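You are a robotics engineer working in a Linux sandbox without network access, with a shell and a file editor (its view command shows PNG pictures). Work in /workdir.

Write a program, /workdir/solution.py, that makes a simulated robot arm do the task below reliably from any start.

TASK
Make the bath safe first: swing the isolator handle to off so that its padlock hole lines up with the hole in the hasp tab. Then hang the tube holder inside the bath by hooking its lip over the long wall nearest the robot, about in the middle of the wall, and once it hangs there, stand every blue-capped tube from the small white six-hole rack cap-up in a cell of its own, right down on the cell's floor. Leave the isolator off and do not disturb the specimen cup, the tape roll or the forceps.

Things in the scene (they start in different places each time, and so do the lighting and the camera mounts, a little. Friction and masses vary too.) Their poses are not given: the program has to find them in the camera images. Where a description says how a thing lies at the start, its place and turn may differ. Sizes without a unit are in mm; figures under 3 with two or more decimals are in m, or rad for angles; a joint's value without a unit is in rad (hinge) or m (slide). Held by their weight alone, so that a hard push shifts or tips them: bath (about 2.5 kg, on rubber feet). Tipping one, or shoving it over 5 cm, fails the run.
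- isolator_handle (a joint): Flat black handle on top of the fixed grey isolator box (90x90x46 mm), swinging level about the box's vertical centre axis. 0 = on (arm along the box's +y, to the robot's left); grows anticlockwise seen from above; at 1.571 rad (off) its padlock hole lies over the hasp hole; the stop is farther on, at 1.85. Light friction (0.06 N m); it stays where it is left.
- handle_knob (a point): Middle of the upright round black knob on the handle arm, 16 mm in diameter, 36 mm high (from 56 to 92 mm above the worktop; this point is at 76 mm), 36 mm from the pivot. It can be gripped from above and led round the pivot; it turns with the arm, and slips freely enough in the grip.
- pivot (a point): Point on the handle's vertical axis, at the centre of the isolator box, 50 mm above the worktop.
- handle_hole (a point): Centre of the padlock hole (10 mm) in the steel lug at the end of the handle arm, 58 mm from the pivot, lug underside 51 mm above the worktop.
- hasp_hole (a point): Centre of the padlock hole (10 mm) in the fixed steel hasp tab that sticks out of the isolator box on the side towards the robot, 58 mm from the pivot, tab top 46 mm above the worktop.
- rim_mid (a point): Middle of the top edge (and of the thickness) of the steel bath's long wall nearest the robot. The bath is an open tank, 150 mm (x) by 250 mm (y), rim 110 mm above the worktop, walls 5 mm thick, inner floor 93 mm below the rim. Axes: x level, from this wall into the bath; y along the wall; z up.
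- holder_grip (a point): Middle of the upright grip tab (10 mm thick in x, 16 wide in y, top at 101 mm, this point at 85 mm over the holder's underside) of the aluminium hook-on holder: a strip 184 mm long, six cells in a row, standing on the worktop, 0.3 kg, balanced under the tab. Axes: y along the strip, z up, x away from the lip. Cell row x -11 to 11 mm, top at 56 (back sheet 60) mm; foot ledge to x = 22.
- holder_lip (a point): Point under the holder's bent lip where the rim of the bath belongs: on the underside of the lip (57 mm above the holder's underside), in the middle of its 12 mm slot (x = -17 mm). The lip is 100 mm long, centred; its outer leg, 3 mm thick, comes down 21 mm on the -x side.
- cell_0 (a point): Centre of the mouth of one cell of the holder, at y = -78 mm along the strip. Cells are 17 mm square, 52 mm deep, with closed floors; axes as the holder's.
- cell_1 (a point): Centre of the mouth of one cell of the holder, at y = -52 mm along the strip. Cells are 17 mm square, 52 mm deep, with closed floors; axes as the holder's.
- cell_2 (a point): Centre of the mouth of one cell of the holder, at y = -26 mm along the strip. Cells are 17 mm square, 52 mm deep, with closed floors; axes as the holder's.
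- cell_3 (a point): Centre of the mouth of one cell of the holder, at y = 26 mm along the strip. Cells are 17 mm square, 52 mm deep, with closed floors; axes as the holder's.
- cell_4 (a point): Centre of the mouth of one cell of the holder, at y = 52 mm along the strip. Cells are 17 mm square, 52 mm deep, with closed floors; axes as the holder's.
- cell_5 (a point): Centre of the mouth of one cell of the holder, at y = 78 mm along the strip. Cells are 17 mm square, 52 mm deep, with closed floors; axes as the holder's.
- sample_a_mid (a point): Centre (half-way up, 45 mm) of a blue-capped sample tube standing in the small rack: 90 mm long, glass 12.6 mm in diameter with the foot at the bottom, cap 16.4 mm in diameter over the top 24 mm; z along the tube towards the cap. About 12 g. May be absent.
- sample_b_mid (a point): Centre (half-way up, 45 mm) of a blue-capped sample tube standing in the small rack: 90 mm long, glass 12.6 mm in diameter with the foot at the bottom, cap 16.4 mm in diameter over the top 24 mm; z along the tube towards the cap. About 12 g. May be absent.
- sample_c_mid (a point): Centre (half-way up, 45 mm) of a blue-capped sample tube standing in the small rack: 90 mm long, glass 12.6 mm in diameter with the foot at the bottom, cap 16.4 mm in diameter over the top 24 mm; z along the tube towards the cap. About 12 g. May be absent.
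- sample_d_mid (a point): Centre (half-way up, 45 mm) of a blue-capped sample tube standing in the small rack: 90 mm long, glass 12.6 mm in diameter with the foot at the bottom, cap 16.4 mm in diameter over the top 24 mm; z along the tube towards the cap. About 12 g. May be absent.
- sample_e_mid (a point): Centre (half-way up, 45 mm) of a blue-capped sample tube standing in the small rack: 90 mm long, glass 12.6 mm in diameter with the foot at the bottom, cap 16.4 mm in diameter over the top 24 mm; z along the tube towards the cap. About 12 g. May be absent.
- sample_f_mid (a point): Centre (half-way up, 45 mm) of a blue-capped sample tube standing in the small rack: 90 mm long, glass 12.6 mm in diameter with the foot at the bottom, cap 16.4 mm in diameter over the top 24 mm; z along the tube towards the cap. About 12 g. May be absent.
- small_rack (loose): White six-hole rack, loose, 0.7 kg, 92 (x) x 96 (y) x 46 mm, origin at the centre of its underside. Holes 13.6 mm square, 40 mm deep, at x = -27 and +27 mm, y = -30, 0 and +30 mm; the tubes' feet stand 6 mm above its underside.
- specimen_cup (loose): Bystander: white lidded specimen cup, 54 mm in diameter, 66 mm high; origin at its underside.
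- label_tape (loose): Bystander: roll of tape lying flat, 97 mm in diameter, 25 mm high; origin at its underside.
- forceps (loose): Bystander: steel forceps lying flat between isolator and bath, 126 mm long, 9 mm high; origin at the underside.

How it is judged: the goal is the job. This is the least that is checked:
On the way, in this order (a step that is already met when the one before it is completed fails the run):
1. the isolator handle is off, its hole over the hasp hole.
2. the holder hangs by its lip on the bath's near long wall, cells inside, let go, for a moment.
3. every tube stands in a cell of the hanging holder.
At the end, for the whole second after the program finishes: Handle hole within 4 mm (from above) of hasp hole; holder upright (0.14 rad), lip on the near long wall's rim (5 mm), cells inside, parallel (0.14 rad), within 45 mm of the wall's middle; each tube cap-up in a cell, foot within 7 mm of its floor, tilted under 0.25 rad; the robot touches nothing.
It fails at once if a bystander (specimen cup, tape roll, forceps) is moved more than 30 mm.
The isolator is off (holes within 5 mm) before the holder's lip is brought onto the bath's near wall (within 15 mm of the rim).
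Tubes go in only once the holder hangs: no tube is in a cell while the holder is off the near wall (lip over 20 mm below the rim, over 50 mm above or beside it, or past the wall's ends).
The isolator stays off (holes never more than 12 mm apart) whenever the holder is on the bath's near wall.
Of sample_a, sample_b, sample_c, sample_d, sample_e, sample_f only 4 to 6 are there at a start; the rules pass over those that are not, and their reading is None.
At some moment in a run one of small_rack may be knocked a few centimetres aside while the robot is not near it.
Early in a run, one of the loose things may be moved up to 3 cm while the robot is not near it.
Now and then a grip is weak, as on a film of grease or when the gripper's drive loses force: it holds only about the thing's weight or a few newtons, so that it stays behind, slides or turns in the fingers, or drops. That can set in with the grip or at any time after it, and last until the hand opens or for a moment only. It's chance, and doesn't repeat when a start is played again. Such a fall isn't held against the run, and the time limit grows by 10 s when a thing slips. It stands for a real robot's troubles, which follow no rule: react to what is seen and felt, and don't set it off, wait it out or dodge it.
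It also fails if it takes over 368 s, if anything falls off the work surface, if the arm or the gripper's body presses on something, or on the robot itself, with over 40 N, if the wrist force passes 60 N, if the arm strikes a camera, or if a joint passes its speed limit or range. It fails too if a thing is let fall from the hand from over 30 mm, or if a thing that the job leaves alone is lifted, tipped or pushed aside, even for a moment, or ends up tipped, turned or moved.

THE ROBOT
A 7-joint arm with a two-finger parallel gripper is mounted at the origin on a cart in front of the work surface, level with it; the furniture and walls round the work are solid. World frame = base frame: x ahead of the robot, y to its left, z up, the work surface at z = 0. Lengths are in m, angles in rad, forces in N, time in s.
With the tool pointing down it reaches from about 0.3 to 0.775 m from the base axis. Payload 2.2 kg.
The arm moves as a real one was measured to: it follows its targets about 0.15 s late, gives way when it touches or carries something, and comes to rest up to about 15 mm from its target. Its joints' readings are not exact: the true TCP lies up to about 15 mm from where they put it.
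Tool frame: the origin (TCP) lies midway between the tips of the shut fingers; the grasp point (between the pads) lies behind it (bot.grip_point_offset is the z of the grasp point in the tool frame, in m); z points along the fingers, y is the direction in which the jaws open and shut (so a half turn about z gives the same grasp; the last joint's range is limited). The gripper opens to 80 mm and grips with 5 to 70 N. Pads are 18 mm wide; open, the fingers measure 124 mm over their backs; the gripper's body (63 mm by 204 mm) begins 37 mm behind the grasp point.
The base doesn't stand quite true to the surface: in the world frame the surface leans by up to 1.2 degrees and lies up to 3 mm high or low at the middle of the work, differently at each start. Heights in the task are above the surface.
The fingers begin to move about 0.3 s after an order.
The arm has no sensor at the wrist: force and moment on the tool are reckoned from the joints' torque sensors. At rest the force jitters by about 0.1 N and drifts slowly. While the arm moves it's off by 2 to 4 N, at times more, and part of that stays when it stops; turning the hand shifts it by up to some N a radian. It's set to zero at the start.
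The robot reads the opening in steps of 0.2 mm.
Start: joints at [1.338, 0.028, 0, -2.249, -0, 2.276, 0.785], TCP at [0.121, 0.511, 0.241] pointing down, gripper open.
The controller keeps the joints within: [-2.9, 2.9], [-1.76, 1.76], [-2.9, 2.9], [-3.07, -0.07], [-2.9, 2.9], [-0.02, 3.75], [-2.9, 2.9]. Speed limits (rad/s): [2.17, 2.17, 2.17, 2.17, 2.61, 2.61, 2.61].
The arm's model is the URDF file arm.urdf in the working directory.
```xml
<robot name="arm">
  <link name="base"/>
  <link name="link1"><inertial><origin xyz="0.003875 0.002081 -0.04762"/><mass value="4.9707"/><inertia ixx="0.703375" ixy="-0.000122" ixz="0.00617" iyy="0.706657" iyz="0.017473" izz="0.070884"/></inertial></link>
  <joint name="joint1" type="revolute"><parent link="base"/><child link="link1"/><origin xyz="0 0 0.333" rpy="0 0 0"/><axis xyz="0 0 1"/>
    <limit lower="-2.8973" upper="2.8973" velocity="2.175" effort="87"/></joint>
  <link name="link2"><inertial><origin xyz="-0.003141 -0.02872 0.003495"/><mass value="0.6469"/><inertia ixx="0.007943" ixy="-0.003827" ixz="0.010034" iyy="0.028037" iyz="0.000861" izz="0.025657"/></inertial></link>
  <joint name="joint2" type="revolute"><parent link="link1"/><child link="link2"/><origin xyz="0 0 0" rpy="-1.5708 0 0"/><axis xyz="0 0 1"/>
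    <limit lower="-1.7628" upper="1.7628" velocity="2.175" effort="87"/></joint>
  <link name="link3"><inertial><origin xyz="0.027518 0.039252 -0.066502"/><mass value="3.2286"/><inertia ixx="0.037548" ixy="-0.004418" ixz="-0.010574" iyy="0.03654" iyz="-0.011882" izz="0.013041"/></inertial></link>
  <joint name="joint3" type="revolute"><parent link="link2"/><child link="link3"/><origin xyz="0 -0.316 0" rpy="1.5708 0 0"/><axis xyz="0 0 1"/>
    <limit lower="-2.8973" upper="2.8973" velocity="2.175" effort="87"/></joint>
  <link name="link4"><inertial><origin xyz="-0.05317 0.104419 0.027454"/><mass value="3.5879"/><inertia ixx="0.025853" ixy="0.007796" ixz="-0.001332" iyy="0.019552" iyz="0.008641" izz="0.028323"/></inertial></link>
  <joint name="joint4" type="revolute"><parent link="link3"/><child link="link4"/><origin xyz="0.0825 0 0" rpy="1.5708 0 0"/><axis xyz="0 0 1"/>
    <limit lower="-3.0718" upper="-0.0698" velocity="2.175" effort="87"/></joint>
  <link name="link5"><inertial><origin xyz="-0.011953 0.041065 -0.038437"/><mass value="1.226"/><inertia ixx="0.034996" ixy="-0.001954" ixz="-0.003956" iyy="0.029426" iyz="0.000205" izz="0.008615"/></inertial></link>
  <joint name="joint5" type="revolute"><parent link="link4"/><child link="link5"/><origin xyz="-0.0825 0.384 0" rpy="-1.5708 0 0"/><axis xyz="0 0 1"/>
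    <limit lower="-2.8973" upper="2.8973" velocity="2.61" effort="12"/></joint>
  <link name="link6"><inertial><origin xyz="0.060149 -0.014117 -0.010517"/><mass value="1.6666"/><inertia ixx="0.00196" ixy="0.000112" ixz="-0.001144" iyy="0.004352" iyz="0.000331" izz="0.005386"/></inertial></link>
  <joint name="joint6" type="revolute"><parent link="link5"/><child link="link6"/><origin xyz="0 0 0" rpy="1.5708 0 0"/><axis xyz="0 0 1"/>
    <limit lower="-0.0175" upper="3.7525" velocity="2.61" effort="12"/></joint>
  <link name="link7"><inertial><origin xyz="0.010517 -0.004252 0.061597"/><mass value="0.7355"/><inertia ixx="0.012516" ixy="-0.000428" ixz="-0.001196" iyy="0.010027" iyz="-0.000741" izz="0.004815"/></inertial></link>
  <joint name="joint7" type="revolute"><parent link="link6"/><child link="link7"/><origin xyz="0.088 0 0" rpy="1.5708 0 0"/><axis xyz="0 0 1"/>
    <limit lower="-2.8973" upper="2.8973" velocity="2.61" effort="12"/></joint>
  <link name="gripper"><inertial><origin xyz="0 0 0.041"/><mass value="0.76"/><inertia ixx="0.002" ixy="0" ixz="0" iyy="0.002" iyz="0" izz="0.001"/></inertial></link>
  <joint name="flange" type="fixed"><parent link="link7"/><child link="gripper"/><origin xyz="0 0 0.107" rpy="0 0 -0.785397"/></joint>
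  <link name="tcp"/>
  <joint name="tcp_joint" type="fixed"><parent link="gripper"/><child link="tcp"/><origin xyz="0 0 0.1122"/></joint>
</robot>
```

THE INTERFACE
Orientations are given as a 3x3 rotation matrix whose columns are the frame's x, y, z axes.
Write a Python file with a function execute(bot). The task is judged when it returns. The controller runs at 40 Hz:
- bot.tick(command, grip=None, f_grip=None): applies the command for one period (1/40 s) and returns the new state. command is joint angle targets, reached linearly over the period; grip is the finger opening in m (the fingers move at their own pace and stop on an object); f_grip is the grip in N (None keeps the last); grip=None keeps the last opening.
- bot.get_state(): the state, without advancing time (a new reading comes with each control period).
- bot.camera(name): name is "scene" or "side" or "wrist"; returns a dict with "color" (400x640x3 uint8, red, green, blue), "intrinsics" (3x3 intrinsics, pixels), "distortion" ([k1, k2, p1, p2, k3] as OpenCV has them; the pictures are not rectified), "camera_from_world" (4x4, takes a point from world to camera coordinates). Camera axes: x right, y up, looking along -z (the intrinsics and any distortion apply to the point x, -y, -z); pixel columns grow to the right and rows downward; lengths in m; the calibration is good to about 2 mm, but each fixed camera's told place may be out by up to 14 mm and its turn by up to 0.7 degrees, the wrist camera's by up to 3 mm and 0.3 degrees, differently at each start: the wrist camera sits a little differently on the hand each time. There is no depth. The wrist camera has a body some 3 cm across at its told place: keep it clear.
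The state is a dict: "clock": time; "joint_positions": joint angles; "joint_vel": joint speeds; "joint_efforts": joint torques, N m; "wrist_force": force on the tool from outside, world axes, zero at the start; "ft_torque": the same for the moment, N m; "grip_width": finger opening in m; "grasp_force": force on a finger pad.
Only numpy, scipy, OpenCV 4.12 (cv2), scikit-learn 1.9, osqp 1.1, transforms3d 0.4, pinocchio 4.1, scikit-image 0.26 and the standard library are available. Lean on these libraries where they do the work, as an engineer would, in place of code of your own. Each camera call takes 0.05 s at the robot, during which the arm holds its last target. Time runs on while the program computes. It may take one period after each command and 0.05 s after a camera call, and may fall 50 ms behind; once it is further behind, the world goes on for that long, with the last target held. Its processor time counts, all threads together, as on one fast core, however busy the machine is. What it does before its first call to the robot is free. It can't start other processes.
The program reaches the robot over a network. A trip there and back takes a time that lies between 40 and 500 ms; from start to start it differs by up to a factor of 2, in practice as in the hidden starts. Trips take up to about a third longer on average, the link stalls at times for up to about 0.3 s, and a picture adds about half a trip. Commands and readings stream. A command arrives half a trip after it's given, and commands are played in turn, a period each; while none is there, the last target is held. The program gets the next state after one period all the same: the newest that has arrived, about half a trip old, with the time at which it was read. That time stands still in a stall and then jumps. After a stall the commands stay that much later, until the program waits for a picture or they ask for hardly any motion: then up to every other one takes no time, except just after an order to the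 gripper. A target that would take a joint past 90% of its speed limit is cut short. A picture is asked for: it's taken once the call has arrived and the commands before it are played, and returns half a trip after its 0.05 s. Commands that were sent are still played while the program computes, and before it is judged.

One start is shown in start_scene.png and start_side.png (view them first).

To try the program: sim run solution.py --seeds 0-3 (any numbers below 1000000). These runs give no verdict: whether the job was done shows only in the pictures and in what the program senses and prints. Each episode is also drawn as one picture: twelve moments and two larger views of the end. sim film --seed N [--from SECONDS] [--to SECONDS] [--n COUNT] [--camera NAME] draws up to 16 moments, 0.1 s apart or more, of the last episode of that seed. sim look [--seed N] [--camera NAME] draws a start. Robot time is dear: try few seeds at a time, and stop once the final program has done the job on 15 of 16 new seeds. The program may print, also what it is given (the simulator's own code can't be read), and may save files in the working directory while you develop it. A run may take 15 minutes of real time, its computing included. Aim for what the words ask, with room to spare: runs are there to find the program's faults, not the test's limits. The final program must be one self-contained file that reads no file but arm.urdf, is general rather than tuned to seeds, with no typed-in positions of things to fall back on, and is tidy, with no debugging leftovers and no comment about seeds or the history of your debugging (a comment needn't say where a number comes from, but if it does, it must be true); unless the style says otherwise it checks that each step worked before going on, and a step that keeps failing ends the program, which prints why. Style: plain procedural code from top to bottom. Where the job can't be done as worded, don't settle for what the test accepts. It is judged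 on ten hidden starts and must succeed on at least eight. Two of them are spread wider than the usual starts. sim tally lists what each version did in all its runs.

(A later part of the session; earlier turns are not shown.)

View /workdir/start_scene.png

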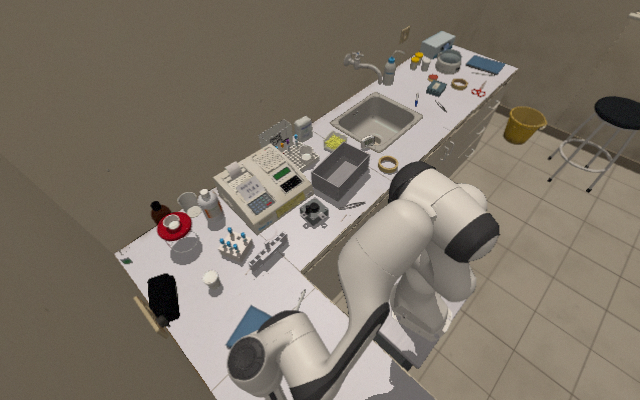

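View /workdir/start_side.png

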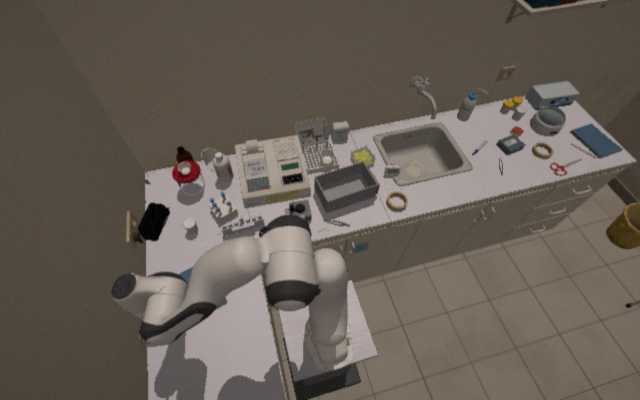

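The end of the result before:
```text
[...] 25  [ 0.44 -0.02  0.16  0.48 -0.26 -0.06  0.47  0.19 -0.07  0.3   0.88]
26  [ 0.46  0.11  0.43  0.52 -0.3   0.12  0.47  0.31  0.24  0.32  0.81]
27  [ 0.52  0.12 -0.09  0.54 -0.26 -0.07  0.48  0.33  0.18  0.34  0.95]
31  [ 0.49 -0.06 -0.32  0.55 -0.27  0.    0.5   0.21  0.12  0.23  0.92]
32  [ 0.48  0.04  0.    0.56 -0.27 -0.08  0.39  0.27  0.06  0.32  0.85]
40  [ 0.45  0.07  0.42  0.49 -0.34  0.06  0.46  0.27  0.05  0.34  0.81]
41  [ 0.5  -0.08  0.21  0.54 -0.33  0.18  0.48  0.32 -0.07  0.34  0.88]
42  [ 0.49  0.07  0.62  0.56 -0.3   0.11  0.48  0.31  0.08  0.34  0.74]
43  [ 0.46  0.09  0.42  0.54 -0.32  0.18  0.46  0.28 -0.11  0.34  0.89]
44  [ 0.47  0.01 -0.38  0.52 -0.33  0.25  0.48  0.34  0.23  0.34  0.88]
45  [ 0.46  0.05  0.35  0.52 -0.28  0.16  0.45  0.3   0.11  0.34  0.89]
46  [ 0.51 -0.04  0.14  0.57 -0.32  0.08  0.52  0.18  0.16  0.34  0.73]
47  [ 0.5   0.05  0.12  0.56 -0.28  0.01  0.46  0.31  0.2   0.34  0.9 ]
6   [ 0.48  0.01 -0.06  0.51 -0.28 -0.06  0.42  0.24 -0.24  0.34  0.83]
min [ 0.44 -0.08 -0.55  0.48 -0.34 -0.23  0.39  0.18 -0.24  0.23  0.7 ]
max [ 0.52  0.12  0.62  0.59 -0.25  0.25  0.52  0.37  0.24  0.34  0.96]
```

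```bash
cd /workdir && python3 - <<'E'
import sys; sys.path.insert(0,'/workdir/dev')
from ov import *
import glob,re
for s in "6 10 17 26 31 32 40 41 42 43 44 45 46 47".split():
    log,pics,fits=load(s)
    f=max([f for f in fits if f['n']<=3 and f['shape']=='ISOLATOR'],key=lambda f:f['score']);v=view_of(pics[f['n']]);v.camera,v.tool=f['camera'],f['tool']
    a=re.findall(r'handle \S+ (\S+)',open(f'data/out_{s}.txt').read())[0]
    print(s,a[:4],round(f['score'],2),np.array([fit(v,ISOLATOR,f['pose']@frame(yaw=k*np.pi/2),LOOSELY).score for k in (0,-1,1)]),
      np.array([fit(v,ISOLATOR[3:5],f['pose']@frame(yaw=k*np.pi/2),ON_WORKTOP/30,[(ISOLATOR[:3],f['pose'])],reach=3).score for k in (0,-1,1)]))
E
```

```text
6 0.23 0.82 [0.83 0.69 0.69] [0.63 0.03 0.  ]
10 0.14 0.9 [0.89 0.74 0.71] [0.93 0.13 0.02]
17 0.25 0.76 [0.74 0.64 0.62] [0.66 0.02 0.01]
26 0.19 0.87 [0.84 0.74 0.68] [0.66 0.11 0.01]
31 0.36 0.74 [0.75 0.66 0.67] [0.65 0.05 0.05]
32 0.29 0.87 [0.87 0.74 0.72] [0.71 0.06 0.  ]
40 0.24 0.89 [0.89 0.7  0.68] [0.86 0.02 0.  ]
41 0.12 0.84 [0.83 0.75 0.7 ] [0.62 0.16 0.  ]
42 0.04 0.79 [0.78 0.7  0.63] [0.62 0.24 0.  ]
43 0.14 0.88 [0.87 0.65 0.66] [0.93 0.17 0.01]
44 0.23 0.89 [0.87 0.73 0.73] [0.69 0.02 0.02]
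45 0.14 0.87 [0.87 0.74 0.68] [0.57 0.13 0.  ]
46 0.17 0.8 [0.79 0.68 0.65] [0.66 0.06 0.01]
47 0.02 0.78 [0.78 0.84 0.7 ] [0.38 0.54 0.  ]
```

```bash
cd /workdir && PYTHONPATH=dev python3 - <<'E'
from ed import *
between('ISOLATOR = [prism','HANDLE = [','''SWITCH_BOX = [prism([(42.3, -44.8), (44.8, -42.3), (44.8, 42.3), (42.3, 44.8), (-42.3, 44.8), (-44.8, 42.3),
                     (-44.8, -42.3), (-42.3, -44.8)], 0, 43.6, shade=-0.15, top=0.25),
              disc(0, 0, 23.8, 43.6, 50, **BLACK), disc(0, 0, 18.3, 50, 62.5, **BLACK)]
HASP = [box(-69.2, -40.5, -12.1, 12.1, 43, 46, shade=0.35, top=0), disc(-58, 0, 4.9, 46, 46.01, 12, shade=0.4, top=0)]
SCREWS = [disc(x, y, 3.8, 47.8, 47.81, 12, shade=0.5, top=0) for x in (-36, 36) for y in (-36, 36)]
ISOLATOR = SWITCH_BOX + HASP + SCREWS
OFF = np.pi / 2
''')
rep('''OFF = np.pi / 2


def read_isolator''','''def read_isolator''')
rep('''def spot_thing(r, views, name):''','''def turned_to_hasp(view, pose):
    """The isolator's square box fits at every quarter turn. Fit it with a tab on its -x side that is not the handle's."""
    def merit(T):
        hasp, handle = (fit(view, shape, guess, ON_WORKTOP / 30, [(SWITCH_BOX, T)], reach=3)
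                        for shape, guess in ((HASP, T), (HANDLE, T @ frame(yaw=OFF))))
        return hasp.score - handle.score

    turns = [pose @ frame(yaw=quarters * np.pi / 2) for quarters in (-1, 0, 1)]
    return fit(view, ISOLATOR, max((T for T in turns if abs(yaw_of(T)) < 1.2), key=merit), LOOSELY, reach=3)


def spot_thing(r, views, name):''')
rep('''        return False
    r.places[name] = levelled(calibrate(r, view, name, found))''','''        return False
    if name == "isolator":
        found = turned_to_hasp(view, found.pose)
    r.places[name] = levelled(calibrate(r, view, name, found))''')
rep('''    def at(angle):
        return r.places["isolator"] @ frame(yaw=angle) @ hand((0, 36 * MM, 75 * MM), np.pi / 2 - 0.4)
''','''    def at(angle):
        place = r.places["isolator"]
        twist = min(1.17, 1.7 - yaw_of(place) + bearing(place))      # keeps the last joint within its range
        return place @ frame(yaw=angle) @ hand((0, 36 * MM, 75 * MM), twist)
''')
rep('''def levelled(T):''','''def bearing(T):
    return np.arctan2(T[1, 3], T[0, 3])


def levelled(T):''')
rep('''    yaws = [(yaw_of(T) - np.arctan2(T[1, 3], T[0, 3]) + 0.75 * np.pi) % (2 * np.pi) - 0.75 * np.pi
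            + np.arctan2(T[1, 3], T[0, 3]) for T in (up, over)]
    halfway = [hand((up[:3, 3] + over[:3, 3]) / 2, np.mean(yaws))] if np.ptp(yaws) > 2.5 else []
    return [up, *halfway, over, goal]''','''    yaws = [(yaw_of(T) - bearing(T) + 0.75 * np.pi) % (2 * np.pi) - 0.75 * np.pi + bearing(T) for T in (up, across)]
    halfway = [hand((up[:3, 3] + across[:3, 3]) / 2, np.mean(yaws))] if np.ptp(yaws) > 2.5 else []
    return [up, *halfway, across, goal]''')
rep('    up, over = (raised','    up, across = (raised')
save()
E
python3 - <<'E'
import sys; sys.path.insert(0,'/workdir/dev')
from ov import *
for s in "6 10 17 26 31 32 40 41 42 43 44 45 46 47".split():
    log,pics,fits=load(s)
    f=max([f for f in fits if f['n']<=3 and f['shape']=='ISOLATOR'],key=lambda f:f['score']);v=view_of(pics[f['n']]);v.camera,v.tool=f['camera'],f['tool']
    def merit(T):
        a,b=(fit(v, shape, guess, ON_WORKTOP / 30, [(SWITCH_BOX, T)], reach=3) for shape, guess in ((HASP, T), (HANDLE, T @ frame(yaw=OFF))));return a.score-b.score
    out=[]
    for k in (0,-1,1):   # start from a box converged in the wrong quarter turn too
        P=fit(v,ISOLATOR,f['pose']@frame(yaw=k*np.pi/2),LOOSELY).pose
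        out.append(np.array([merit(P@frame(yaw=(j-k)*np.pi/2)) for j in (0,-1,1)]))
    print(s,*out,round(turned_to_hasp(v,f['pose']).score,2))
# reach over a widened spread
r=rstate(pics[4]);bad=0;n=0
for x in (.41,.55):
  for y in (-.14,.17):
    for yaw in (-.95,0,.95):
      place=frame(x,y,0,yaw);tw=min(1.17,1.7-yaw+bearing(place))
      see=place@hand((-.025,0,.26),1.3,CAMERA_DOWN)@frame(*-r.mount[:3,3])
      arc=[place@frame(yaw=a)@hand((0,.036,.075),tw) for a in np.linspace(0,OFF,8)]
      r.q=pics[3]['q'];p=joint_path(r,route(r,see,.15)+[raised(arc[0],.055)]+arc+[raised(arc[-1],.075),see]);n+=1
      if p is None:print('unreachable',x,y,yaw)
print(n,'poses checked')
E
```

```text
6 [ 0.38 -0.02 -0.  ] [ 0.41 -0.02 -0.  ] [ 0.34 -0.03 -0.  ] 0.82
10 [0.73 0.03 0.  ] [ 0.69  0.05 -0.03] [ 0.73  0.03 -0.03] 0.89
17 [ 0.22 -0.02 -0.01] [ 0.18 -0.02 -0.01] [ 0.22 -0.02 -0.01] 0.75
26 [ 0.5  -0.02  0.  ] [ 0.53 -0.03 -0.  ] [ 0.49 -0.01 -0.  ] 0.85
31 [ 0.58  0.04 -0.02] [ 0.43  0.   -0.03] [ 0.43  0.   -0.02] 0.75
32 [ 0.49 -0.07 -0.  ] [ 0.46 -0.07 -0.  ] [ 0.46 -0.07 -0.  ] 0.87
40 [ 0.66 -0.02 -0.12] [ 0.66 -0.02 -0.09] [ 0.68 -0.02 -0.09] 0.89
41 [0.48 0.03 0.  ] [ 0.45  0.03 -0.  ] [0.45 0.04 0.  ] 0.82
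42 [ 0.35 -0.16 -0.  ] [ 0.33 -0.23 -0.  ] [ 0.39 -0.09 -0.  ] 0.78
43 [0.82 0.03 0.01] [ 0.68  0.07 -0.03] [0.81 0.02 0.  ] 0.86
44 [ 0.54 -0.05  0.01] [ 0.54 -0.04  0.01] [ 0.54 -0.05 -0.  ] 0.87
45 [ 0.43  0.03 -0.01] [ 0.53  0.03 -0.  ] [ 0.55  0.01 -0.01] 0.88
46 [ 0.53  0.04 -0.01] [ 0.52  0.04 -0.01] [ 0.5   0.04 -0.01] 0.79
47 [ 0.03 -0.08 -0.  ] [ 0.06 -0.03 -0.  ] [ 0.1  -0.03 -0.  ] 0.78
12 poses checked
```

```bash
cd /workdir && python3 - <<'E'
import sys; sys.path.insert(0,'/workdir/dev')
from ov import *
for s in "6 10 17 26 31 32 40 41 42 43 44 45 46 47".split():
    log,pics,fits=load(s)
    f=max([f for f in fits if f['n']<=3 and f['shape']=='ISOLATOR'],key=lambda f:f['score']);v=view_of(pics[f['n']]);v.camera,v.tool=f['camera'],f['tool']
    out=[]
    for j in (0,-1,1):
        T=f['pose']@frame(yaw=j*np.pi/2)
        h=fit(v,HASP,T,ON_WORKTOP/30,[(SWITCH_BOX,T)],reach=3).score
        arm,lid=sample(v.image,project(v,apply(T,np.array([[(-x,0,57) for x in (30,36,42)],[(x,0,44) for x in (30,35,40)]])*MM))).mean(2)
        out.append(np.array([h,fit(v,HANDLE[:2],T@frame(yaw=OFF),ON_WORKTOP/30,[(SWITCH_BOX,T)],reach=3).score,arm.mean()/lid.mean()]))
    print(s,*out)
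E
```

```text
6 [0.63 0.01 1.02] [0.03 0.04 0.6 ] [0.   0.   1.76]
10 [0.93 0.03 0.72] [0.13 0.   0.2 ] [0.02 0.01 5.38]
17 [0.66 0.04 1.16] [0.02 0.06 0.75] [0.01 0.   1.15]
26 [0.66 0.02 1.24] [0.11 0.08 0.27] [0.01 0.   4.54]
31 [0.65 0.02 1.19] [0.05 0.13 1.08] [0.05 0.05 1.06]
32 [0.71 0.01 0.78] [0.06 0.01 0.64] [0.   0.01 1.27]
40 [0.86 0.   0.88] [0.02 0.05 0.87] [0.   0.36 1.34]
41 [0.62 0.06 1.23] [0.16 0.06 0.29] [0.   0.   3.74]
42 [0.62 0.05 1.08] [0.24 0.17 0.51] [0.   0.01 1.96]
43 [0.93 0.   0.86] [0.17 0.   0.27] [0.01 0.   4.31]
44 [0.69 0.01 1.42] [0.02 0.07 0.68] [0.02 0.01 1.54]
45 [0.57 0.03 1.  ] [0.13 0.05 0.21] [0.   0.02 4.47]
46 [0.66 0.   1.27] [0.06 0.13 0.43] [0.01 0.01 2.97]
47 [0.38 0.   1.16] [0.54 0.59 0.29] [0.   0.   4.07]
```

```bash
cd /workdir && PYTHONPATH=dev python3 - <<'E'
from ed import *
between('HANDLE = [','BATH = [','''LEVER = [box(-7.9, 7.9, 0, 50, 50, 57, **BLACK), disc(0, 36, 7.9, 56, 91, **BLACK)]
LUG = [box(-12.1, 12.1, 46, 70, 51, 56, shade=0.36, top=0), disc(0, 58, 5, 56, 56.01, 12, shade=0.41, top=0)]
HANDLE = LEVER + LUG
OFF = np.pi / 2
''')
rep('''ISOLATOR = SWITCH_BOX + HASP + SCREWS
OFF = np.pi / 2
''','''ISOLATOR = SWITCH_BOX + HASP + SCREWS
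''')
rep('''        hasp, handle = (fit(view, shape, guess, ON_WORKTOP / 30, [(SWITCH_BOX, T)], reach=3)
                        for shape, guess in ((HASP, T), (HANDLE, T @ frame(yaw=OFF))))
        return hasp.score - handle.score''','''        hasp, lever = (fit(view, shape, guess, ON_WORKTOP / 30, [(SWITCH_BOX, T)], reach=3)
                       for shape, guess in ((HASP, T), (LEVER, T @ frame(yaw=OFF))))
        return hasp.score - lever.score''')
rep('''        if abs(angle - OFF) * 58 * MM < within:
            return
''','''        gap = abs(angle - OFF) * 58 * MM
        if gap < within:
            print(f"The isolator is off, its holes {gap / MM:.1f} mm apart.")
            return
''')
rep('''        if r.state["grasp_force"] > 0.8 * force:
            break
''','''        if r.state["grasp_force"] > 0.8 * force:
            break
        print("The grip feels weak.")
''')
rep('''    right_holder(r)


def pick''','''    print("The holder has toppled; standing it up.")
    right_holder(r)


def pick''')
rep('''        if held is None:
            continue
        hook_holder''','''        if held is None:
            print("The holder did not come up properly.")
            continue
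        hook_holder''')
rep('''        if inspect_holder(r) is not None:
            return
    raise Failed("the holder keeps''','''        if inspect_holder(r) is not None:
            _, along, _, _, lean, _ = apart(on_rim(r), r.hung)
            print(f"The holder hangs {abs(along) / MM:.0f} mm from the middle of the wall, leaning {lean:.2f} rad.")
            return
        print("The holder was lost on the way to the rim.")
    raise Failed("the holder keeps''')
rep('''        if held is not None:
            insert_tube(r, held, cell)
            filled = filled_cells(r)
''','''        if held is None:
            print("The tube did not come up.")
            continue
        insert_tube(r, held, cell)
        filled = filled_cells(r)
        print(f"Cells seen filled: {filled}.")
''')
rep('''        go(r, at(0.07), speed=0.06)
''','''        print("The tube does not go down into the cell.")
        go(r, at(0.07), speed=0.06)
''')
rep('''        elif last not in filled:
''','''        elif last not in filled:
            print("A tube is missing; looking for it.")
''')
rep('''        outline = cv2.convexHull(project(view, apply(r.places["bath"], np.vstack([corners, corners * [1, 1, 1.35]]))).astype(np.int32))
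        cv2.fillConvexPoly(view.caps, outline, 0)''','''        pixels = project(view, apply(r.places["bath"], np.vstack([corners, corners * [1, 1, 1.35]])))
        cv2.fillConvexPoly(view.caps, cv2.convexHull(pixels.astype(np.int32)), 0)''')
rep('''    image, usable = {"clear": (view.image, view.clear), "all": (view.image, view.valid), "tint": (view.tint, view.valid)}[channel]
''','''    image = view.tint if channel == "tint" else view.image
    usable = view.clear if channel == "clear" else view.valid
''')
rep('''    Returns the pose, the share of its edges that were found, and its information matrix.
''','''    The channel is "clear" (colours, blue things masked out), "all" (colours) or "tint" (caps and tube feet stand out).
    Returns the pose, the share of its edges that were found, and its information matrix.
''')
rep('''    shade, depth = cast([(shape, T), *others, *fingers], eye, np.vstack([points + 4e-5 * across, points - 4e-5 * across]))
''','''    either_side = np.vstack([points + 4e-5 * across, points - 4e-5 * across])
    shade, depth = cast([(shape, T), *others, *fingers], eye, either_side)
''')
rep('''        move(r, *(on_rim(r, *step) @ inv(held) for step in ((0, 12), (-3, 5), (-3, -1.5))), speed=0.02, limit=8, free=False)
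''','''        lowering = [on_rim(r, inward, up) @ inv(held) for inward, up in ((0, 12), (-3, 5), (-3, -1.5))]
        move(r, *lowering, speed=0.02, limit=8, free=False)
''')
rep('''    tubes = [in_cell(r, cell) for cell in range(len(CELLS))]
    spots = cap_spots(view, r.hung[:2, 3], 0.13, apply(tubes[0], CAP_MIDDLE)[2])
''','''    caps = [apply(in_cell(r, cell), CAP_MIDDLE) for cell in range(len(CELLS))]
    spots = cap_spots(view, r.hung[:2, 3], 0.13, caps[0][2])
''')
rep('apply(tubes[0], CAP_MIDDLE)[2]))[:2]','caps[0][2]))[:2]')
rep('''    return [cell for cell, tube in enumerate(tubes) if any(norm(spot - apply(tube, CAP_MIDDLE)[:2]) < 10 * MM for spot in spots)]''',
'''    return [cell for cell, cap in enumerate(caps) if any(norm(spot - cap[:2]) < 10 * MM for spot in spots)]''')
save()
E
cp solution.py dev/solution_dbg.py; grep -v DBG dev/solution_dbg.py > solution.py; python3 -m pyflakes solution.py 2>&1 | head; python3 -c "import ast;ast.parse(open('solution.py').read())"; awk 'length>122{print FILENAME":"FNR": "length}' solution.py; wc -l solution.py; sed -n '325,435p;625,1200p' solution.py
```

```text
solution.py:358: 123
solution.py:701: 123
solution.py:991: 123
solution.py:1097: 123
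1164 solution.py
    K = np.array(shot["intrinsics"], float)
    wide = K + [[0, 0, 16], [0, 0, 10], [0, 0, 0]]
    u, v = cv2.initUndistortRectifyMap(K, np.array(shot["distortion"], float), None, wide, (672, 420), cv2.CV_32FC1)
    image = cv2.remap(shot["color"], u, v, cv2.INTER_CUBIC, borderMode=cv2.BORDER_REPLICATE).astype(np.float32)
    valid = ((u > 3) & (u < 636) & (v > 3) & (v < 396)).astype(np.float32)
    coarse = image[::4, ::4].reshape(-1, 3) + 1
    red, _, blue = cv2.split(image / np.median(coarse / coarse.mean(1, keepdims=True), axis=0))
    caps = (cv2.blur(blue - red, (3, 3)) > 0.11 * (blue + red) + 2).astype(np.uint8)
    tint = np.dstack([(blue - red).clip(0), (red - blue).clip(0), 0.15 * (red.mean() + blue.mean() - red - blue)])
    view = SimpleNamespace(image=image, tint=tint, caps=caps, valid=valid,
                           clear=valid * (cv2.dilate(caps, np.ones((5, 5))) == 0), K=wide, q=r.q, finger=FINGER,
                           opening=r.state["grip_width"])
    view.tool, view.camera = tool_pose(r.belief, view.q), camera_pose(r, r.belief, view.q)
    return view


# ---------------------------------------------------------------- self-calibration

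# The belief: joint offsets, camera mount error, the base's height and lean, x, y, yaw of two things that stay put.
OFFSETS, MOUNT, BASE = slice(0, 7), slice(7, 13), slice(13, 16)
LANDMARKS = {"isolator": slice(16, 19), "bath": slice(19, 22)}
DOUBT = np.r_[1e-4, [0.01] * 6, [2 * MM] * 3, [0.003] * 3, 0.008, 0.015, 0.015, [10.0] * 6]


def tool_pose(belief, q):
    return nudged(np.eye(4), np.r_[0, 0, belief[BASE], 0]) @ fk(q + belief[OFFSETS])


def camera_pose(r, belief, q):
    return nudged(tool_pose(belief, q) @ r.mount, belief[MOUNT])


def update_belief(r, mismatch, noise):
    """Fit the belief to one more sighting, given as mismatch(belief). One that the others contradict counts for little."""
    def residuals(belief):
        errors = np.array([weight @ sighting(belief) for sighting, weight in r.sightings])
        size = (errors ** 2).sum(1, keepdims=True) / 10 + 1e-9
        return np.r_[belief / DOUBT, (errors * np.sqrt(np.log1p(size) / size)).ravel()]

    r.sightings.append((mismatch, inv(np.linalg.cholesky(noise))))
    r.belief = least_squares(residuals, r.belief, x_scale="jac", ftol=1e-4, max_nfev=12).x


def noise_of(found):
    return 2 * inv(found.information) + np.diag([0.3 * MM] * 3 + [0.002] * 3) ** 2


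def calibrate_mount(r):
    """Learn where the camera sits on the hand from the outer edges of the black finger pads."""
    view = look(r)
    view.finger = [box(-10, 10, -9, 2, -21, -1, **BLACK)]      # hides the pads' uneven inner sides
    half = view.opening / 2 / MM
    pads = [box(x, 8.6, *sorted((side * (half - 3), side * (half + thick))), -17.3, z, step=1, **BLACK)
            for side in (-1, 1) for x, thick, z in ((8.59, 9.1, -2.4), (-8.6, 7.75, -17.29))]
    spread = np.array([3 * MM] * 3 + [0.006] * 3)
    found = best_of(fit(view, pads, view.tool @ frame(0, y * MM, z * MM), spread, reach=9, channel="all")
                    for y in (-2, 0, 2) for z in (-3.5, -1, 1.5))
    if found.score > 0.7:
        seen = inv(view.camera) @ found.pose
        update_belief(r, lambda belief: apart(np.eye(4), nudged(r.mount, belief[MOUNT]) @ seen), noise_of(found))


def calibrate(r, view, name, found):
    """Learn from a thing seen resting on the worktop. Returns its pose, and updates the view's, accordingly."""
    seen = inv(view.camera) @ found.pose
    pose = camera_pose(r, r.belief, view.q) @ seen
    plan = *pose[:2, 3], yaw_of(pose)
    if name in LANDMARKS and name not in r.places:
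        r.belief[LANDMARKS[name]] = plan

    def mismatch(belief):
        x, y, yaw = belief[LANDMARKS[name]] if name in LANDMARKS else plan
        return apart(frame(x, y, 0, yaw), camera_pose(r, belief, view.q) @ seen)

    update_belief(r, mismatch, noise_of(found) + np.diag([1.0, 1, 0, 0, 0, 1]) * (name not in LANDMARKS))
    view.tool, view.camera = tool_pose(r.belief, view.q), camera_pose(r, r.belief, view.q)
    return view.camera @ seen


LOOSELY = np.array([0.03, 0.03, 0.012, 0.025, 0.025, 0.3])
ON_WORKTOP = np.array([0.01, 0.01, 0.7 * MM, 0.003, 0.003, 0.1])


def best_match(views, name, radius, yaws, spread, centre=None):
    """The likeliest upright pose of a thing in some pictures: the search's rough score, the fit, and the picture."""
    shape, height = THINGS[name]
    matches = [(rough, fit(view, shape, T, spread), T, view) for view in views
               for rough, T in search(view, name, middle_of(view) if centre is None else centre, radius, yaws)]
    rough, found, T, view = max(matches, key=lambda match: match[0] * match[1].score)
    # Shifting or tipping the guess a little gets its edges off the shadows and other edges that run beside them.
    steps = np.diag([3.5 * MM, 0, 0, *spread[3:5], 0])[[0, 3, 4]]
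    guesses = [nudged(T @ frame(z=height), step) @ frame(z=-height) for step in (*steps, *-steps)]
    return rough, best_of([found] + [fit(view, shape, guess, spread) for guess in guesses]), view


def locate(r, view, name, radius, turn=0.5):
    """Find a thing again within `radius` and `turn` of its last place. Returns whether it was seen."""
    last = r.places[name]
    _, found, _ = best_match([view], name, radius, yaw_of(last) + np.arange(-turn, turn + 0.01, 0.05),
                             LOOSELY / [1, 1, 3, 2, 2, 1], centre=last[:2, 3])
    if found.score < 0.45:
        return False
    r.places[name] = fit(view, THINGS[name][0], levelled(calibrate(r, view, name, found)), ON_WORKTOP, reach=4).pose
    return True


# ---------------------------------------------------------------- the arm

ARM = pin.buildModelFromUrdf("arm.urdf")
ARM_DATA = ARM.createData()
TCP, FLANGE = ARM.getFrameId("tcp"), ARM.getFrameId("gripper")


def let_go(r, opening, back):
    """Open the fingers and draw the hand back along them."""
    r.load = 0.0
    relax(r)
    grip(r, opening)
    go(r, tool(r) @ frame(z=-back), speed=0.1)


# ---------------------------------------------------------------- finding things

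CAP_LEVEL = 87 * MM
CAMERA_DOWN = 0.35      # the hand's tilt at which the camera looks straight down


def sweep(r, x=0.44, height=0.33):
    """Pictures, looking straight down, along the part of the worktop that the arm reaches."""
    views = []
    for y in (0.32, 0.02, -0.28):
        travel(r, hand((x, y, height), 0, CAMERA_DOWN), 0.24)
        views.append(look(r))
    return views


def turned_to_hasp(view, pose):
    """The isolator's square box fits at every quarter turn. Fit it with a tab on its -x side that is not the handle's."""
    def merit(T):
        hasp, lever = (fit(view, shape, guess, ON_WORKTOP / 30, [(SWITCH_BOX, T)], reach=3)
                       for shape, guess in ((HASP, T), (LEVER, T @ frame(yaw=OFF))))
        return hasp.score - lever.score

    turns = [pose @ frame(yaw=quarters * np.pi / 2) for quarters in (-1, 0, 1)]
    return fit(view, ISOLATOR, max((T for T in turns if abs(yaw_of(T)) < 1.2), key=merit), LOOSELY, reach=3)


def spot_thing(r, views, name):
    """Look for a thing all over the pictures and note its place. Returns whether it was seen."""
    rough, found, view = best_match(views, name, 0.18, np.arange(-0.9, 0.9, 0.05), LOOSELY)
    if rough < 0.3 or found.score < 0.5:
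        return False
    if name == "isolator":
        found = turned_to_hasp(view, found.pose)
    r.places[name] = levelled(calibrate(r, view, name, found))
    return True


def survey(r):
    """Find isolator, bath, the holder if it stands, and the rack, where the most blue caps stand close together."""
    cluster = []
    for x, height in ((0.44, 0.33), (0.40, 0.38)):
        views = sweep(r, x, height)
        for view in views:
            spots = cap_spots(view, middle_of(view), 0.22, CAP_LEVEL)
            cluster = max([cluster] + [[b for b in spots if norm(b - a) < 0.09] for a in spots], key=len)
        for name in ("isolator", "bath", "holder"):
            if name not in r.places:
                spot_thing(r, views, name)
        missing = [name for name in LANDMARKS if name not in r.places] + ["rack"] * (len(cluster) < 4)
        if not missing:
            r.rack, r.tubes = np.mean(cluster, axis=0), len(cluster)
            return
    raise Failed("not found: " + ", ".join(missing))


def find(r, name, viewpoint):
    """Go and look at a thing, which may have been moved, from viewpoint(its pose). Returns whether it was seen."""
    for lift, radius in ((0.0, 0.06), (0.07, 0.12)):
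        travel(r, raised(viewpoint(r.places[name]), lift), 0.19)
        if locate(r, look(r), name, radius):
            return True
    return False


def clashes(r, pose):
    """Whether the gripper's body, lowered to `pose`, would meet the bath or the isolator."""
    body = apply(pose, np.array([(x, y, z) for x in (-34, 0, 34) for y in range(-105, 106, 15) for z in (-44, -110)]) * MM)
    bath, isolator = (apply(inv(r.places[name]), body) / MM for name in ("bath", "isolator"))
    return (((abs(bath[:, :2]) < (78, 128)).all(1) & (bath[:, 2] < 115)).any()
            or ((abs(isolator[:, :2]) < (65, 50)).all(1) & (isolator[:, 2] < 95)).any())


# ---------------------------------------------------------------- the isolator

def read_isolator(r):
    """The handle's angle, seen from straight above."""
    for turn in (1.3, 0.3, 2.0):
        travel(r, r.places["isolator"] @ hand((-0.025, 0, 0.26), turn, CAMERA_DOWN) @ frame(*-r.mount[:3, 3]), 0.15)
        view = look(r)
        if not locate(r, view, "isolator", 0.02, 0.1):
            continue
        place, spread = r.places["isolator"], np.array([0.2 * MM] * 3 + [1e-3, 1e-3, 0.2])
        found = best_of(fit(view, HANDLE, place @ frame(yaw=angle), spread, [(ISOLATOR, place)])
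                        for angle in np.arange(-0.2, 1.95, 0.12))
        if found.score > 0.4:
            return yaw_of(inv(place) @ found.pose)
    raise Failed("the isolator's handle cannot be made out")


def swing_handle(r, start, end):
    """Lead the knob round the pivot between two angles, the hand turning with it. Returns whether that went through."""
    def at(angle):
        place = r.places["isolator"]
        twist = min(1.17, 1.7 - yaw_of(place) + bearing(place))      # keeps the last joint within its range
        return place @ frame(yaw=angle) @ hand((0, 36 * MM, 75 * MM), twist)

    tick(r, grip=34 * MM)
    go(r, raised(at(start), 55 * MM))
    locate(r, look(r), "isolator", 0.01, 0.05)
    arrive(r, raised(at(start), 25 * MM))
    swung = (move(r, at(start), speed=0.06, limit=8) and take_hold(r, 16 * MM, 20)
             and move(r, *map(at, np.linspace(start, end, 16)[1:]), speed=0.025, limit=15, free=False))
    if swung:
        trim(r, at(end), free=False)
    let_go(r, 34 * MM, 0.055)
    locate(r, look(r), "isolator", 0.01, 0.05)
    return swung


def switch_off(r, within=1.5 * MM):
    """Swing the handle until the two padlock holes are seen to lie `within` each other."""
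    overshoot, swung = 0.0, False
    for swings_left in range(5, -1, -1):
        angle = read_isolator(r)
        gap = abs(angle - OFF) * 58 * MM
        if gap < within:
            print(f"The isolator is off, its holes {gap / MM:.1f} mm apart.")
            return
        if swung and abs(angle - OFF) < 0.12:
            overshoot += 0.7 * (angle - OFF)
        swung = swings_left and swing_handle(r, angle - overshoot, OFF - overshoot)
    raise Failed("the isolator's handle will not go to off")


# ---------------------------------------------------------------- the holder

LIP = np.array([-17, 0, 57]) * MM
RIM = frame(-72.5 * MM, 0, 110 * MM)


def holder_in_hand(r, view, held):
    """The holder's pose in the tool frame, allowing for its having slid or turned; None if it is not there."""
    if abs(view.opening - 10 * MM) > 3 * MM:
        return None
    spread, tab = np.array([1.5 * MM, 3 * MM, 4 * MM, 0.04, 0.02, 0.02]), inv(held)[:3, 3]
    found = fit(view, HOLDER, view.tool @ held, spread, about=tab)
    if found.score < 0.55:
        guesses = [nudged(view.tool, np.array([0, 0, slide * MM, 0, turn, 0])) @ held
                   for slide in range(0, 31, 6) for turn in np.arange(-0.24, 0.25, 0.08)]
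        found = best_of([found] + [fit(view, HOLDER, T, spread, about=tab) for T in guesses])
    if found.score < 0.35:
        raise Failed("the holder is in the fingers but cannot be made out")
    return inv(view.tool) @ found.pose


def over(place, height=0.17):
    """The hand above the holder's tab, its jaws across the strip."""
    return place @ hand((0, 0, height), np.pi / 2)


def right_holder(r):
    """Take the toppled holder by the sides of its tab, turn it upright and stand it where it lay."""
    tick(r, grip=40 * MM)
    if not find(r, "toppled holder", lambda place: over(place @ frame(x=-0.03))):
        raise Failed("the toppled holder cannot be made out")
    lying = r.places["toppled holder"]
    standing = lying @ frame(x=-0.035)
    hold = hand((0, 0, 88 * MM), np.pi, 0.53) @ frame(z=-r.bot.grip_point_offset)
    turn = [lying @ frame(-0.035 * u, 0, 0.008) @ tipped_back((1 - u) * TOPPLED) @ hold for u in np.linspace(0, 1, 10)]
    gripping = lying @ tipped_back(TOPPLED) @ hold
    if any(clashes(r, pose) for pose in [gripping, *turn]):
        raise Failed("the holder has toppled where the gripper has no room to stand it up")
    travel(r, raised(gripping, 0.05), 0.17)
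    if move(r, gripping, speed=0.05, limit=6) and take_hold(r, 16 * MM, 70):
        r.load = 3.0
        if move(r, *turn, speed=0.04, limit=15, free=False):
            move(r, raised(standing @ hold, -MM), speed=0.02, limit=4, free=False)
    let_go(r, 40 * MM, 0.04)
    r.places["holder"] = standing


def recover_holder(r):
    """Look all over the worktop for the holder, and stand it up if it has toppled."""
    tick(r, grip=80 * MM)
    views = sweep(r)
    if spot_thing(r, views, "holder"):
        return
    if not spot_thing(r, views, "toppled holder"):
        raise Failed("the holder is neither standing on the worktop nor lying there on its lip")
    print("The holder has toppled; standing it up.")
    right_holder(r)


def pick_holder(r):
    """Lift the holder by its tab. Returns its pose in the tool frame, or None if it did not come up properly."""
    go(r, over(r.places["holder"], 0.12))
    if not locate(r, look(r), "holder", 0.01, 0.05):
        return None
    arrive(r, over(r.places["holder"], 0.107))
    gripping = over(r.places["holder"], 0.069)
    if move(r, gripping, speed=0.06, limit=8) and take_hold(r, 10 * MM, 60):
        expected = inv(tool(r)) @ r.places["holder"]
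        r.load = 3.0
        go(r, raised(tool(r), 0.015), speed=0.05)
        held = holder_in_hand(r, look(r), expected)
        if held is not None and norm(apart(expected, held)[:3]) < 5 * MM and r.state["grasp_force"] > 40:
< truncated lines 323-331 >
...5 * MM, 0.002, 0.002, 0.005]), others,
                reach=5, about=RIM[:3, 3])
    if found.score > 0.55:
        r.places["bath"] = levelled(found.pose @ RIM) @ frame(x=-RIM[0, 3])


def on_rim(r, inward=0.0, up=0.0):
    """Pose of the upright holder with its lip over the middle of the near wall, shifted by so many mm."""
    return r.places["bath"] @ RIM @ frame(inward * MM, 0, up * MM) @ frame(*-LIP)


def hook_holder(r, held):
    """Carry the holder to the bath, lower its lip onto the rim and let go, unless it is lost on the way."""
    travel(r, on_rim(r, 10, 85) @ inv(held), (on_rim(r, 10, 85) @ inv(held))[2, 3])
    for _ in range(3):
        for inward, up in ((3, 32), (0, 26)):
            view = look(r)
            held = holder_in_hand(r, view, held)
            if held is None:
                return
            see_bath(r, view, [(HOLDER, view.tool @ held)])
            if move(r, on_rim(r, inward, up) @ inv(held), speed=0.06, limit=8):
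                trim(r, on_rim(r, inward, up) @ inv(held))
        lowering = [on_rim(r, inward, up) @ inv(held) for inward, up in ((0, 12), (-3, 5), (-3, -1.5))]
        move(r, *lowering, speed=0.02, limit=8, free=False)
        held = holder_in_hand(r, look(r), held)
        if held is None:
            return
        if apart(on_rim(r), tool(r) @ held)[2] < 4 * MM:
            let_go(r, 46 * MM, 0.06)
            return
        go(r, raised(tool(r), 0.025), speed=0.05)
    raise Failed("the holder's lip will not go down onto the rim")


def see_hung(r, view, others=()):
    """Find the holder on the rim. Returns whether it is seen hanging there.

    The wall may lie anywhere in the lip's slot, and the holder leans until its bottom edge touches the wall.
    """
    see_bath(r, view, [(HOLDER, r.hung), *others])
    rim = r.places["bath"] @ RIM
    along = apply(inv(rim) @ r.hung, LIP)[1]
    guesses = [nudged(rim, np.array([slide * MM, along, 0, 0, (slide + 3.5) / 57, 0])) @ frame(*-LIP)
               for slide in (-3.5, -1.2, 1.2, 3.5)]
    spread, others = np.array([2 * MM, 3 * MM, 1 * MM, 0.005, 0.02, 0.02]), [(BATH, r.places["bath"]), *others]

    def merit(found):
        slide, *_, lean, _ = apart(rim, found.pose @ frame(*LIP))
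        return found.score - 2 * max(0, abs(lean - (slide / MM + 3.5) / 57) - 0.015)

    found = max((fit(view, HOLDER, T, spread, others, reach=5, about=LIP) for T in [r.hung, *guesses]), key=merit)
    if found.score > 0.4:
        r.hung = found.pose
    return found.score > 0.4


def inspect_holder(r):
    """A picture in which the whole holder is seen hanging on the rim, or None."""
    for inward, height in ((0.02, 0.27), (0.05, 0.24)):
        travel(r, on_rim(r) @ hand((inward, -0.02, height - 0.053), np.pi / 2), 0.2)
        view = look(r)
        if see_hung(r, view):
            return view
    return None


def hang_holder(r):
    if not find(r, "bath", lambda bath: bath @ RIM @ hand((0.02, 0, 0.13), np.pi / 2)):
        raise Failed("the bath is no longer to be seen where it was")
    for _ in range(6):
        tick(r, grip=28 * MM)
        if "holder" not in r.places or not find(r, "holder", over):
            recover_holder(r)
            continue
        held = pick_holder(r)
        if held is None:
            print("The holder did not come up properly.")
            continue
        hook_holder(r, held)
        del r.places["holder"]
        r.hung, r.load = on_rim(r), 0.0
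        tick(r, grip=46 * MM)
        if inspect_holder(r) is not None:
            _, along, _, _, lean, _ = apart(on_rim(r), r.hung)
            print(f"The holder hangs {abs(along) / MM:.0f} mm from the middle of the wall, leaning {lean:.2f} rad.")
            return
        print("The holder was lost on the way to the rim.")
    raise Failed("the holder keeps slipping from the fingers")


# ---------------------------------------------------------------- the tubes

CAP_MIDDLE = np.array([0, 0, 80 * MM])


def turned(tube, axis):
    """A tube's pose turned about the middle of its cap by the rotation vector `axis`, in its own frame."""
    return nudged(tube @ frame(*CAP_MIDDLE), np.r_[0, 0, 0, axis]) @ frame(*-CAP_MIDDLE)


def fit_tube(view, shape, guess, spread):
    return fit(view, shape, guess, np.array(spread), [(GLASS, guess)], 6, "tint", about=CAP_MIDDLE)


def tube_in_hand(r, view, held):
    """The tube's pose in the tool frame, allowing for its having slid or turned; None if it is not there."""
    if view.opening < 10 * MM:
        return None
    spread = 1.5 * MM, 0.7 * MM, 2 * MM, 0.005, 0.02, 1e-3
    found = fit_tube(view, TUBE_ENDS, view.tool @ held, spread)
    if found.score < 0.55:
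        slid = [view.tool @ held @ frame(x * MM, 0, z * MM) for x in range(-6, 7, 3) for z in range(-21, 10, 3)]
        cap = best_of(fit_tube(view, CAP, T, spread) for T in slid)
        swung = [turned(cap.pose, (0, turn, 0)) for turn in np.arange(-0.48, 0.5, 0.04)]
        moved = best_of(fit_tube(view, TUBE_ENDS, T, spread) for T in slid + swung)
        found = moved if moved.score > found.score + 0.08 else found
    return inv(view.tool) @ found.pose


def standing_tube(view, spots, index, shifts=(0,)):
    """Fit the cap of the tube that stands in the rack near spots[index], starting so many mm to each side of it."""
    others = [(CAP, frame(*spot, 6 * MM)) for i, spot in enumerate(spots) if i != index]
    spread = np.array([3 * MM, 3 * MM, 1 * MM, 1e-3, 1e-3, 1e-3])
    return best_of(fit(view, CAP, frame(*spots[index], 6 * MM) @ frame(x * MM, y * MM), spread, others, channel="tint")
                   for x in shifts for y in shifts)


def tubes_in_rack(r, expected):
    """Places (x, y) of the tubes that stand in the rack, which may have been moved."""
    tick(r, grip=30 * MM)
    for height, yaw in ((0.23, 0.8), (0.30, 0.0)):
        travel(r, hand((*r.rack, height), yaw), 0.21)
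        view = look(r)
        spots = cap_spots(view, r.rack, 0.14, CAP_LEVEL)
        fits = [standing_tube(view, spots, i) for i in range(len(spots))]
        tubes = [found.pose[:2, 3] for found in fits if found.score > 0.45]
        if len(tubes) >= expected:
            break
    if tubes:
        r.rack = np.mean(tubes, axis=0)
    return tubes


def choose_grasp(tubes, failed):
    """Index of the tube to take and the hand's yaw, unlike the `failed` (place, yaw) tries.

    The fingers must pass between the other caps. Beyond that the cap should be in clear view, and
    the wide gripper body should lie along the worktop rather than reach to the back of it.
    """
    def merit(choice):
        index, yaw = choice
        local = [apply(inv(frame(*tubes[index], 0, yaw)), (*other, 0)) / MM for i, other in enumerate(tubes) if i != index]
        room = min([16] + [norm([max(0, abs(x) - 10.5), max(0, abs(y) - 29)]) for x, y, _ in local])
        hidden = any(0 < x < 45 and abs(y) < 25 for x, y, _ in local)
        tried = sum(norm(place - tubes[index]) < 0.01 and abs(yaw - then) < 0.6 for place, then in failed)
        return room - 3 * hidden - 2 * abs(yaw - 0.3) - 4 * tried

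    return max(((index, yaw) for index in range(len(tubes)) for yaw in np.arange(-0.7, 2.7, 0.1)), key=merit)


def pick_tube(r, tubes, index, yaw):
    """Draw a tube out of the rack by its cap. Returns its pose in the tool frame, or None if it did not come."""
    go(r, hand((*tubes[index], 0.113), yaw))
    found = standing_tube(look(r), tubes, index, shifts=(-3.5, 0, 3.5))
    if found.score < 0.35:
        return None
    tube = frame(*found.pose[:3, 3], yaw)
    arrive(r, tube @ hand((0, 0, 0.097), 0))
    if not (move(r, tube @ hand((0, 0, 0.069), 0), speed=0.05, limit=6) and take_hold(r, 16 * MM, 25)):
        let_go(r, 30 * MM, 0.05)
        return None
    held = inv(tool(r)) @ tube
    held[1, 3] = 0.0
    go(r, raised(tool(r), 0.05), speed=0.06)
    return tube_in_hand(r, look(r), held)


def in_cell(r, cell, height=0.0):
    """Pose of a tube whose foot is `height` above the floor of a cell."""
    return r.hung @ frame(0, CELLS[cell] * MM, 4 * MM + height, np.pi / 2)


def insert_tube(r, held, cell):
    """Stand the held tube in a cell and let go, unless it is lost on the way."""
    slanted = -held[2, 2] < np.cos(0.5)
    depth = 12 * MM if slanted else 2 * MM      # a slanted hand must stay clear of the bath's rim
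    for aside in ((0, 0), (0, 0), (2, 0), (-2, 0), (0, 2), (0, -2)):
        travel(r, in_cell(r, cell) @ hand((0, 0, 0.148), 0), 0.255 if aside == (0, 0) else 0.0)
        view = look(r)
        held = tube_in_hand(r, view, held)
        if held is None:
            return
        if not see_hung(r, view, [(TUBE, view.tool @ held)]) and inspect_holder(r) is None:
            raise Failed("the holder is no longer to be seen on the bath's wall")

        def at(height):
            return in_cell(r, cell, height) @ frame(aside[0] * MM, aside[1] * MM) @ inv(held)

        if slanted or norm(tool(r)[:2, 3] - at(0.056)[:2, 3]) > 15 * MM:
            travel(r, at(0.07), 0.255)
        arrive(r, at(0.056))
        # The holder leans into the bath; a tube set against that side of its cell leans least.
        move(r, at(0.025), frame(*r.hung[:3, 0] * 1.7 * MM) @ at(depth), speed=0.04, limit=4.5, free=False)
        if apart(in_cell(r, cell), tool(r) @ held)[2] < depth + 10 * MM:
            let_go(r, 30 * MM, 0.04)
            go(r, raised(tool(r), 0.04))
            return
        print("The tube does not go down into the cell.")
        go(r, at(0.07), speed=0.06)
    raise Failed("a tube will not go into its cell")


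def filled_cells(r):
    """The cells in which a tube is seen to stand."""
    tick(r, grip=46 * MM)
    view = inspect_holder(r)
    if view is None:
        raise Failed("the holder is no longer to be seen on the bath's wall")
    caps = [apply(in_cell(r, cell), CAP_MIDDLE) for cell in range(len(CELLS))]
    spots = cap_spots(view, r.hung[:2, 3], 0.13, caps[0][2])
    return [cell for cell, cap in enumerate(caps) if any(norm(spot - cap[:2]) < 10 * MM for spot in spots)]


def find_fallen_tube(r):
    """Pose (x upwards) of a tube that lies or leans on the worktop."""
    def caps_outside_bath(view, centre, radius):
        corners = np.vstack([solid["points"] for solid in BATH[:4]])
        pixels = project(view, apply(r.places["bath"], np.vstack([corners, corners * [1, 1, 1.35]])))
        cv2.fillConvexPoly(view.caps, cv2.convexHull(pixels.astype(np.int32)), 0)
        return cap_spots(view, centre, radius, 8 * MM)

    for spot in [spot for view in sweep(r) for spot in caps_outside_bath(view, middle_of(view), 0.22)]:
        views, pixels = [], []
        for side in (0.045, -0.045):
            travel(r, hand((spot[0], spot[1] + side, 0.19), 0), 0.19)
            view = look(r)
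            near = sorted(caps_outside_bath(view, spot, 0.07), key=lambda other: norm(other - spot))
            if near:
                views.append(view)
                pixels.append(project(view, (*near[0], 8 * MM)))
        if len(views) < 2:
            continue
        cap = cv2.triangulatePoints(*(view.K @ inv(view.camera)[:3] for view in views), *pixels).ravel()
        cap = cap[:3] / cap[3]
        slopes = [0.03] if cap[2] < 14 * MM else [0.03, np.arcsin(min(1, (cap[2] - 6 * MM) / (74 * MM)))]
        guesses = [turned(frame(*(cap - CAP_MIDDLE), yaw), (0, slope - np.pi / 2, 0))
                   for slope in slopes for yaw in np.arange(0, 2 * np.pi, 0.1)]
        feet = np.array([apply(T, (0, 0, 8 * MM)) for T in guesses])
        redness = sum(sample(view.tint, project(view, feet))[:, 1] for view in views)
        found = best_of(fit_tube(views[1], TUBE_ENDS, guesses[i], [1 * MM, 2 * MM, 3 * MM, 0.08, 0.03, 1e-3])
                        for i in np.argsort(redness)[-10:])
        if found.score > 0.3:
            return found.pose
    raise Failed("a tube has fallen where it cannot be picked up")


def pick_fallen_tube(r):
    """Take a fallen tube by its cap, the hand slanting. Returns its pose in the tool frame, or None if it did not come."""
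    tube = find_fallen_tube(r)
    cap, slope = apply(tube, CAP_MIDDLE), np.arcsin(tube[2, 2])
    for skew in (0, 0.3, -0.3, 0.55, -0.55):      # closing, the fingers swing the tube into line
        yaw = np.arctan2(-tube[1, 2], -tube[0, 2]) + skew
        grasp = hand(cap, yaw, 0.45) @ frame(z=-r.bot.grip_point_offset)
        grasp = raised(grasp, max(0, 6 * MM - grasp[2, 3]))
        way = route(r, raised(grasp, 0.12), 0.19)
        if clashes(r, grasp) or joint_path(r, way + [grasp]) is None:
            continue
        tick(r, grip=(36 + 30 * abs(skew)) * MM)
        go(r, *way)
        move(r, grasp, speed=0.035, limit=5)
        if tool(r)[2, 3] > grasp[2, 3] + 3 * MM:
            go(r, way[-1], speed=0.1)
            continue
        if not take_hold(r, 16 * MM, 25):
            let_go(r, 40 * MM, 0.06)
            return None
        held = inv(tool(r)) @ turned(frame(*(cap - CAP_MIDDLE), yaw), (0, slope - np.pi / 2, 0))
        go(r, way[-1], speed=0.08)
        return tube_in_hand(r, look(r), held)
    raise Failed("a tube has fallen where the gripper has no room to pick it up")


def load_tubes(r):
    """Fill the cells from the far end, so that the camera looks at each over empty ones."""
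    filled, failed, last = [], [], len(CELLS) - 1
    for _ in range(12):
        tubes = tubes_in_rack(r, r.tubes - len(filled))
        r.tubes = max(r.tubes, len(filled) + len(tubes))
        if len(filled) == r.tubes:
            return
        if tubes:
            index, yaw = choose_grasp(tubes, failed)
            held, cell = pick_tube(r, tubes, index, yaw), min(set(range(len(CELLS))) - set(filled))
            if held is None:
                failed.append((tubes[index], yaw))
        elif last not in filled:
            print("A tube is missing; looking for it.")
            held, cell = pick_fallen_tube(r), last
        else:
            raise Failed("a fallen tube can only be stood in the end cell, and that is taken")
        if held is None:
            print("The tube did not come up.")
            continue
        insert_tube(r, held, cell)
        filled = filled_cells(r)
        print(f"Cells seen filled: {filled}.")
    raise Failed("the tubes keep slipping from the fingers")


def execute(bot):
    state = bot.get_state()
    q = np.array(state["joint_positions"])
    r = SimpleNamespace(bot=bot, state=state, q=q, target=q.copy(), lag=1.0, drag=DRAG.copy(), load=0.0,
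                        mount=None, belief=np.zeros(len(DOUBT)), sightings=[],
                        places={}, hung=None, rack=None, tubes=0)
    try:
        calibrate_mount(r)
        survey(r)
        switch_off(r)
        hang_holder(r)
        load_tubes(r)
        switch_off(r, within=2.5 * MM)
        print(f"Done: the isolator is off, the holder hangs in the bath, and its cells hold all {r.tubes} tubes.")
    except Failed as why:
        print(f"Stopped: {why}.")
```

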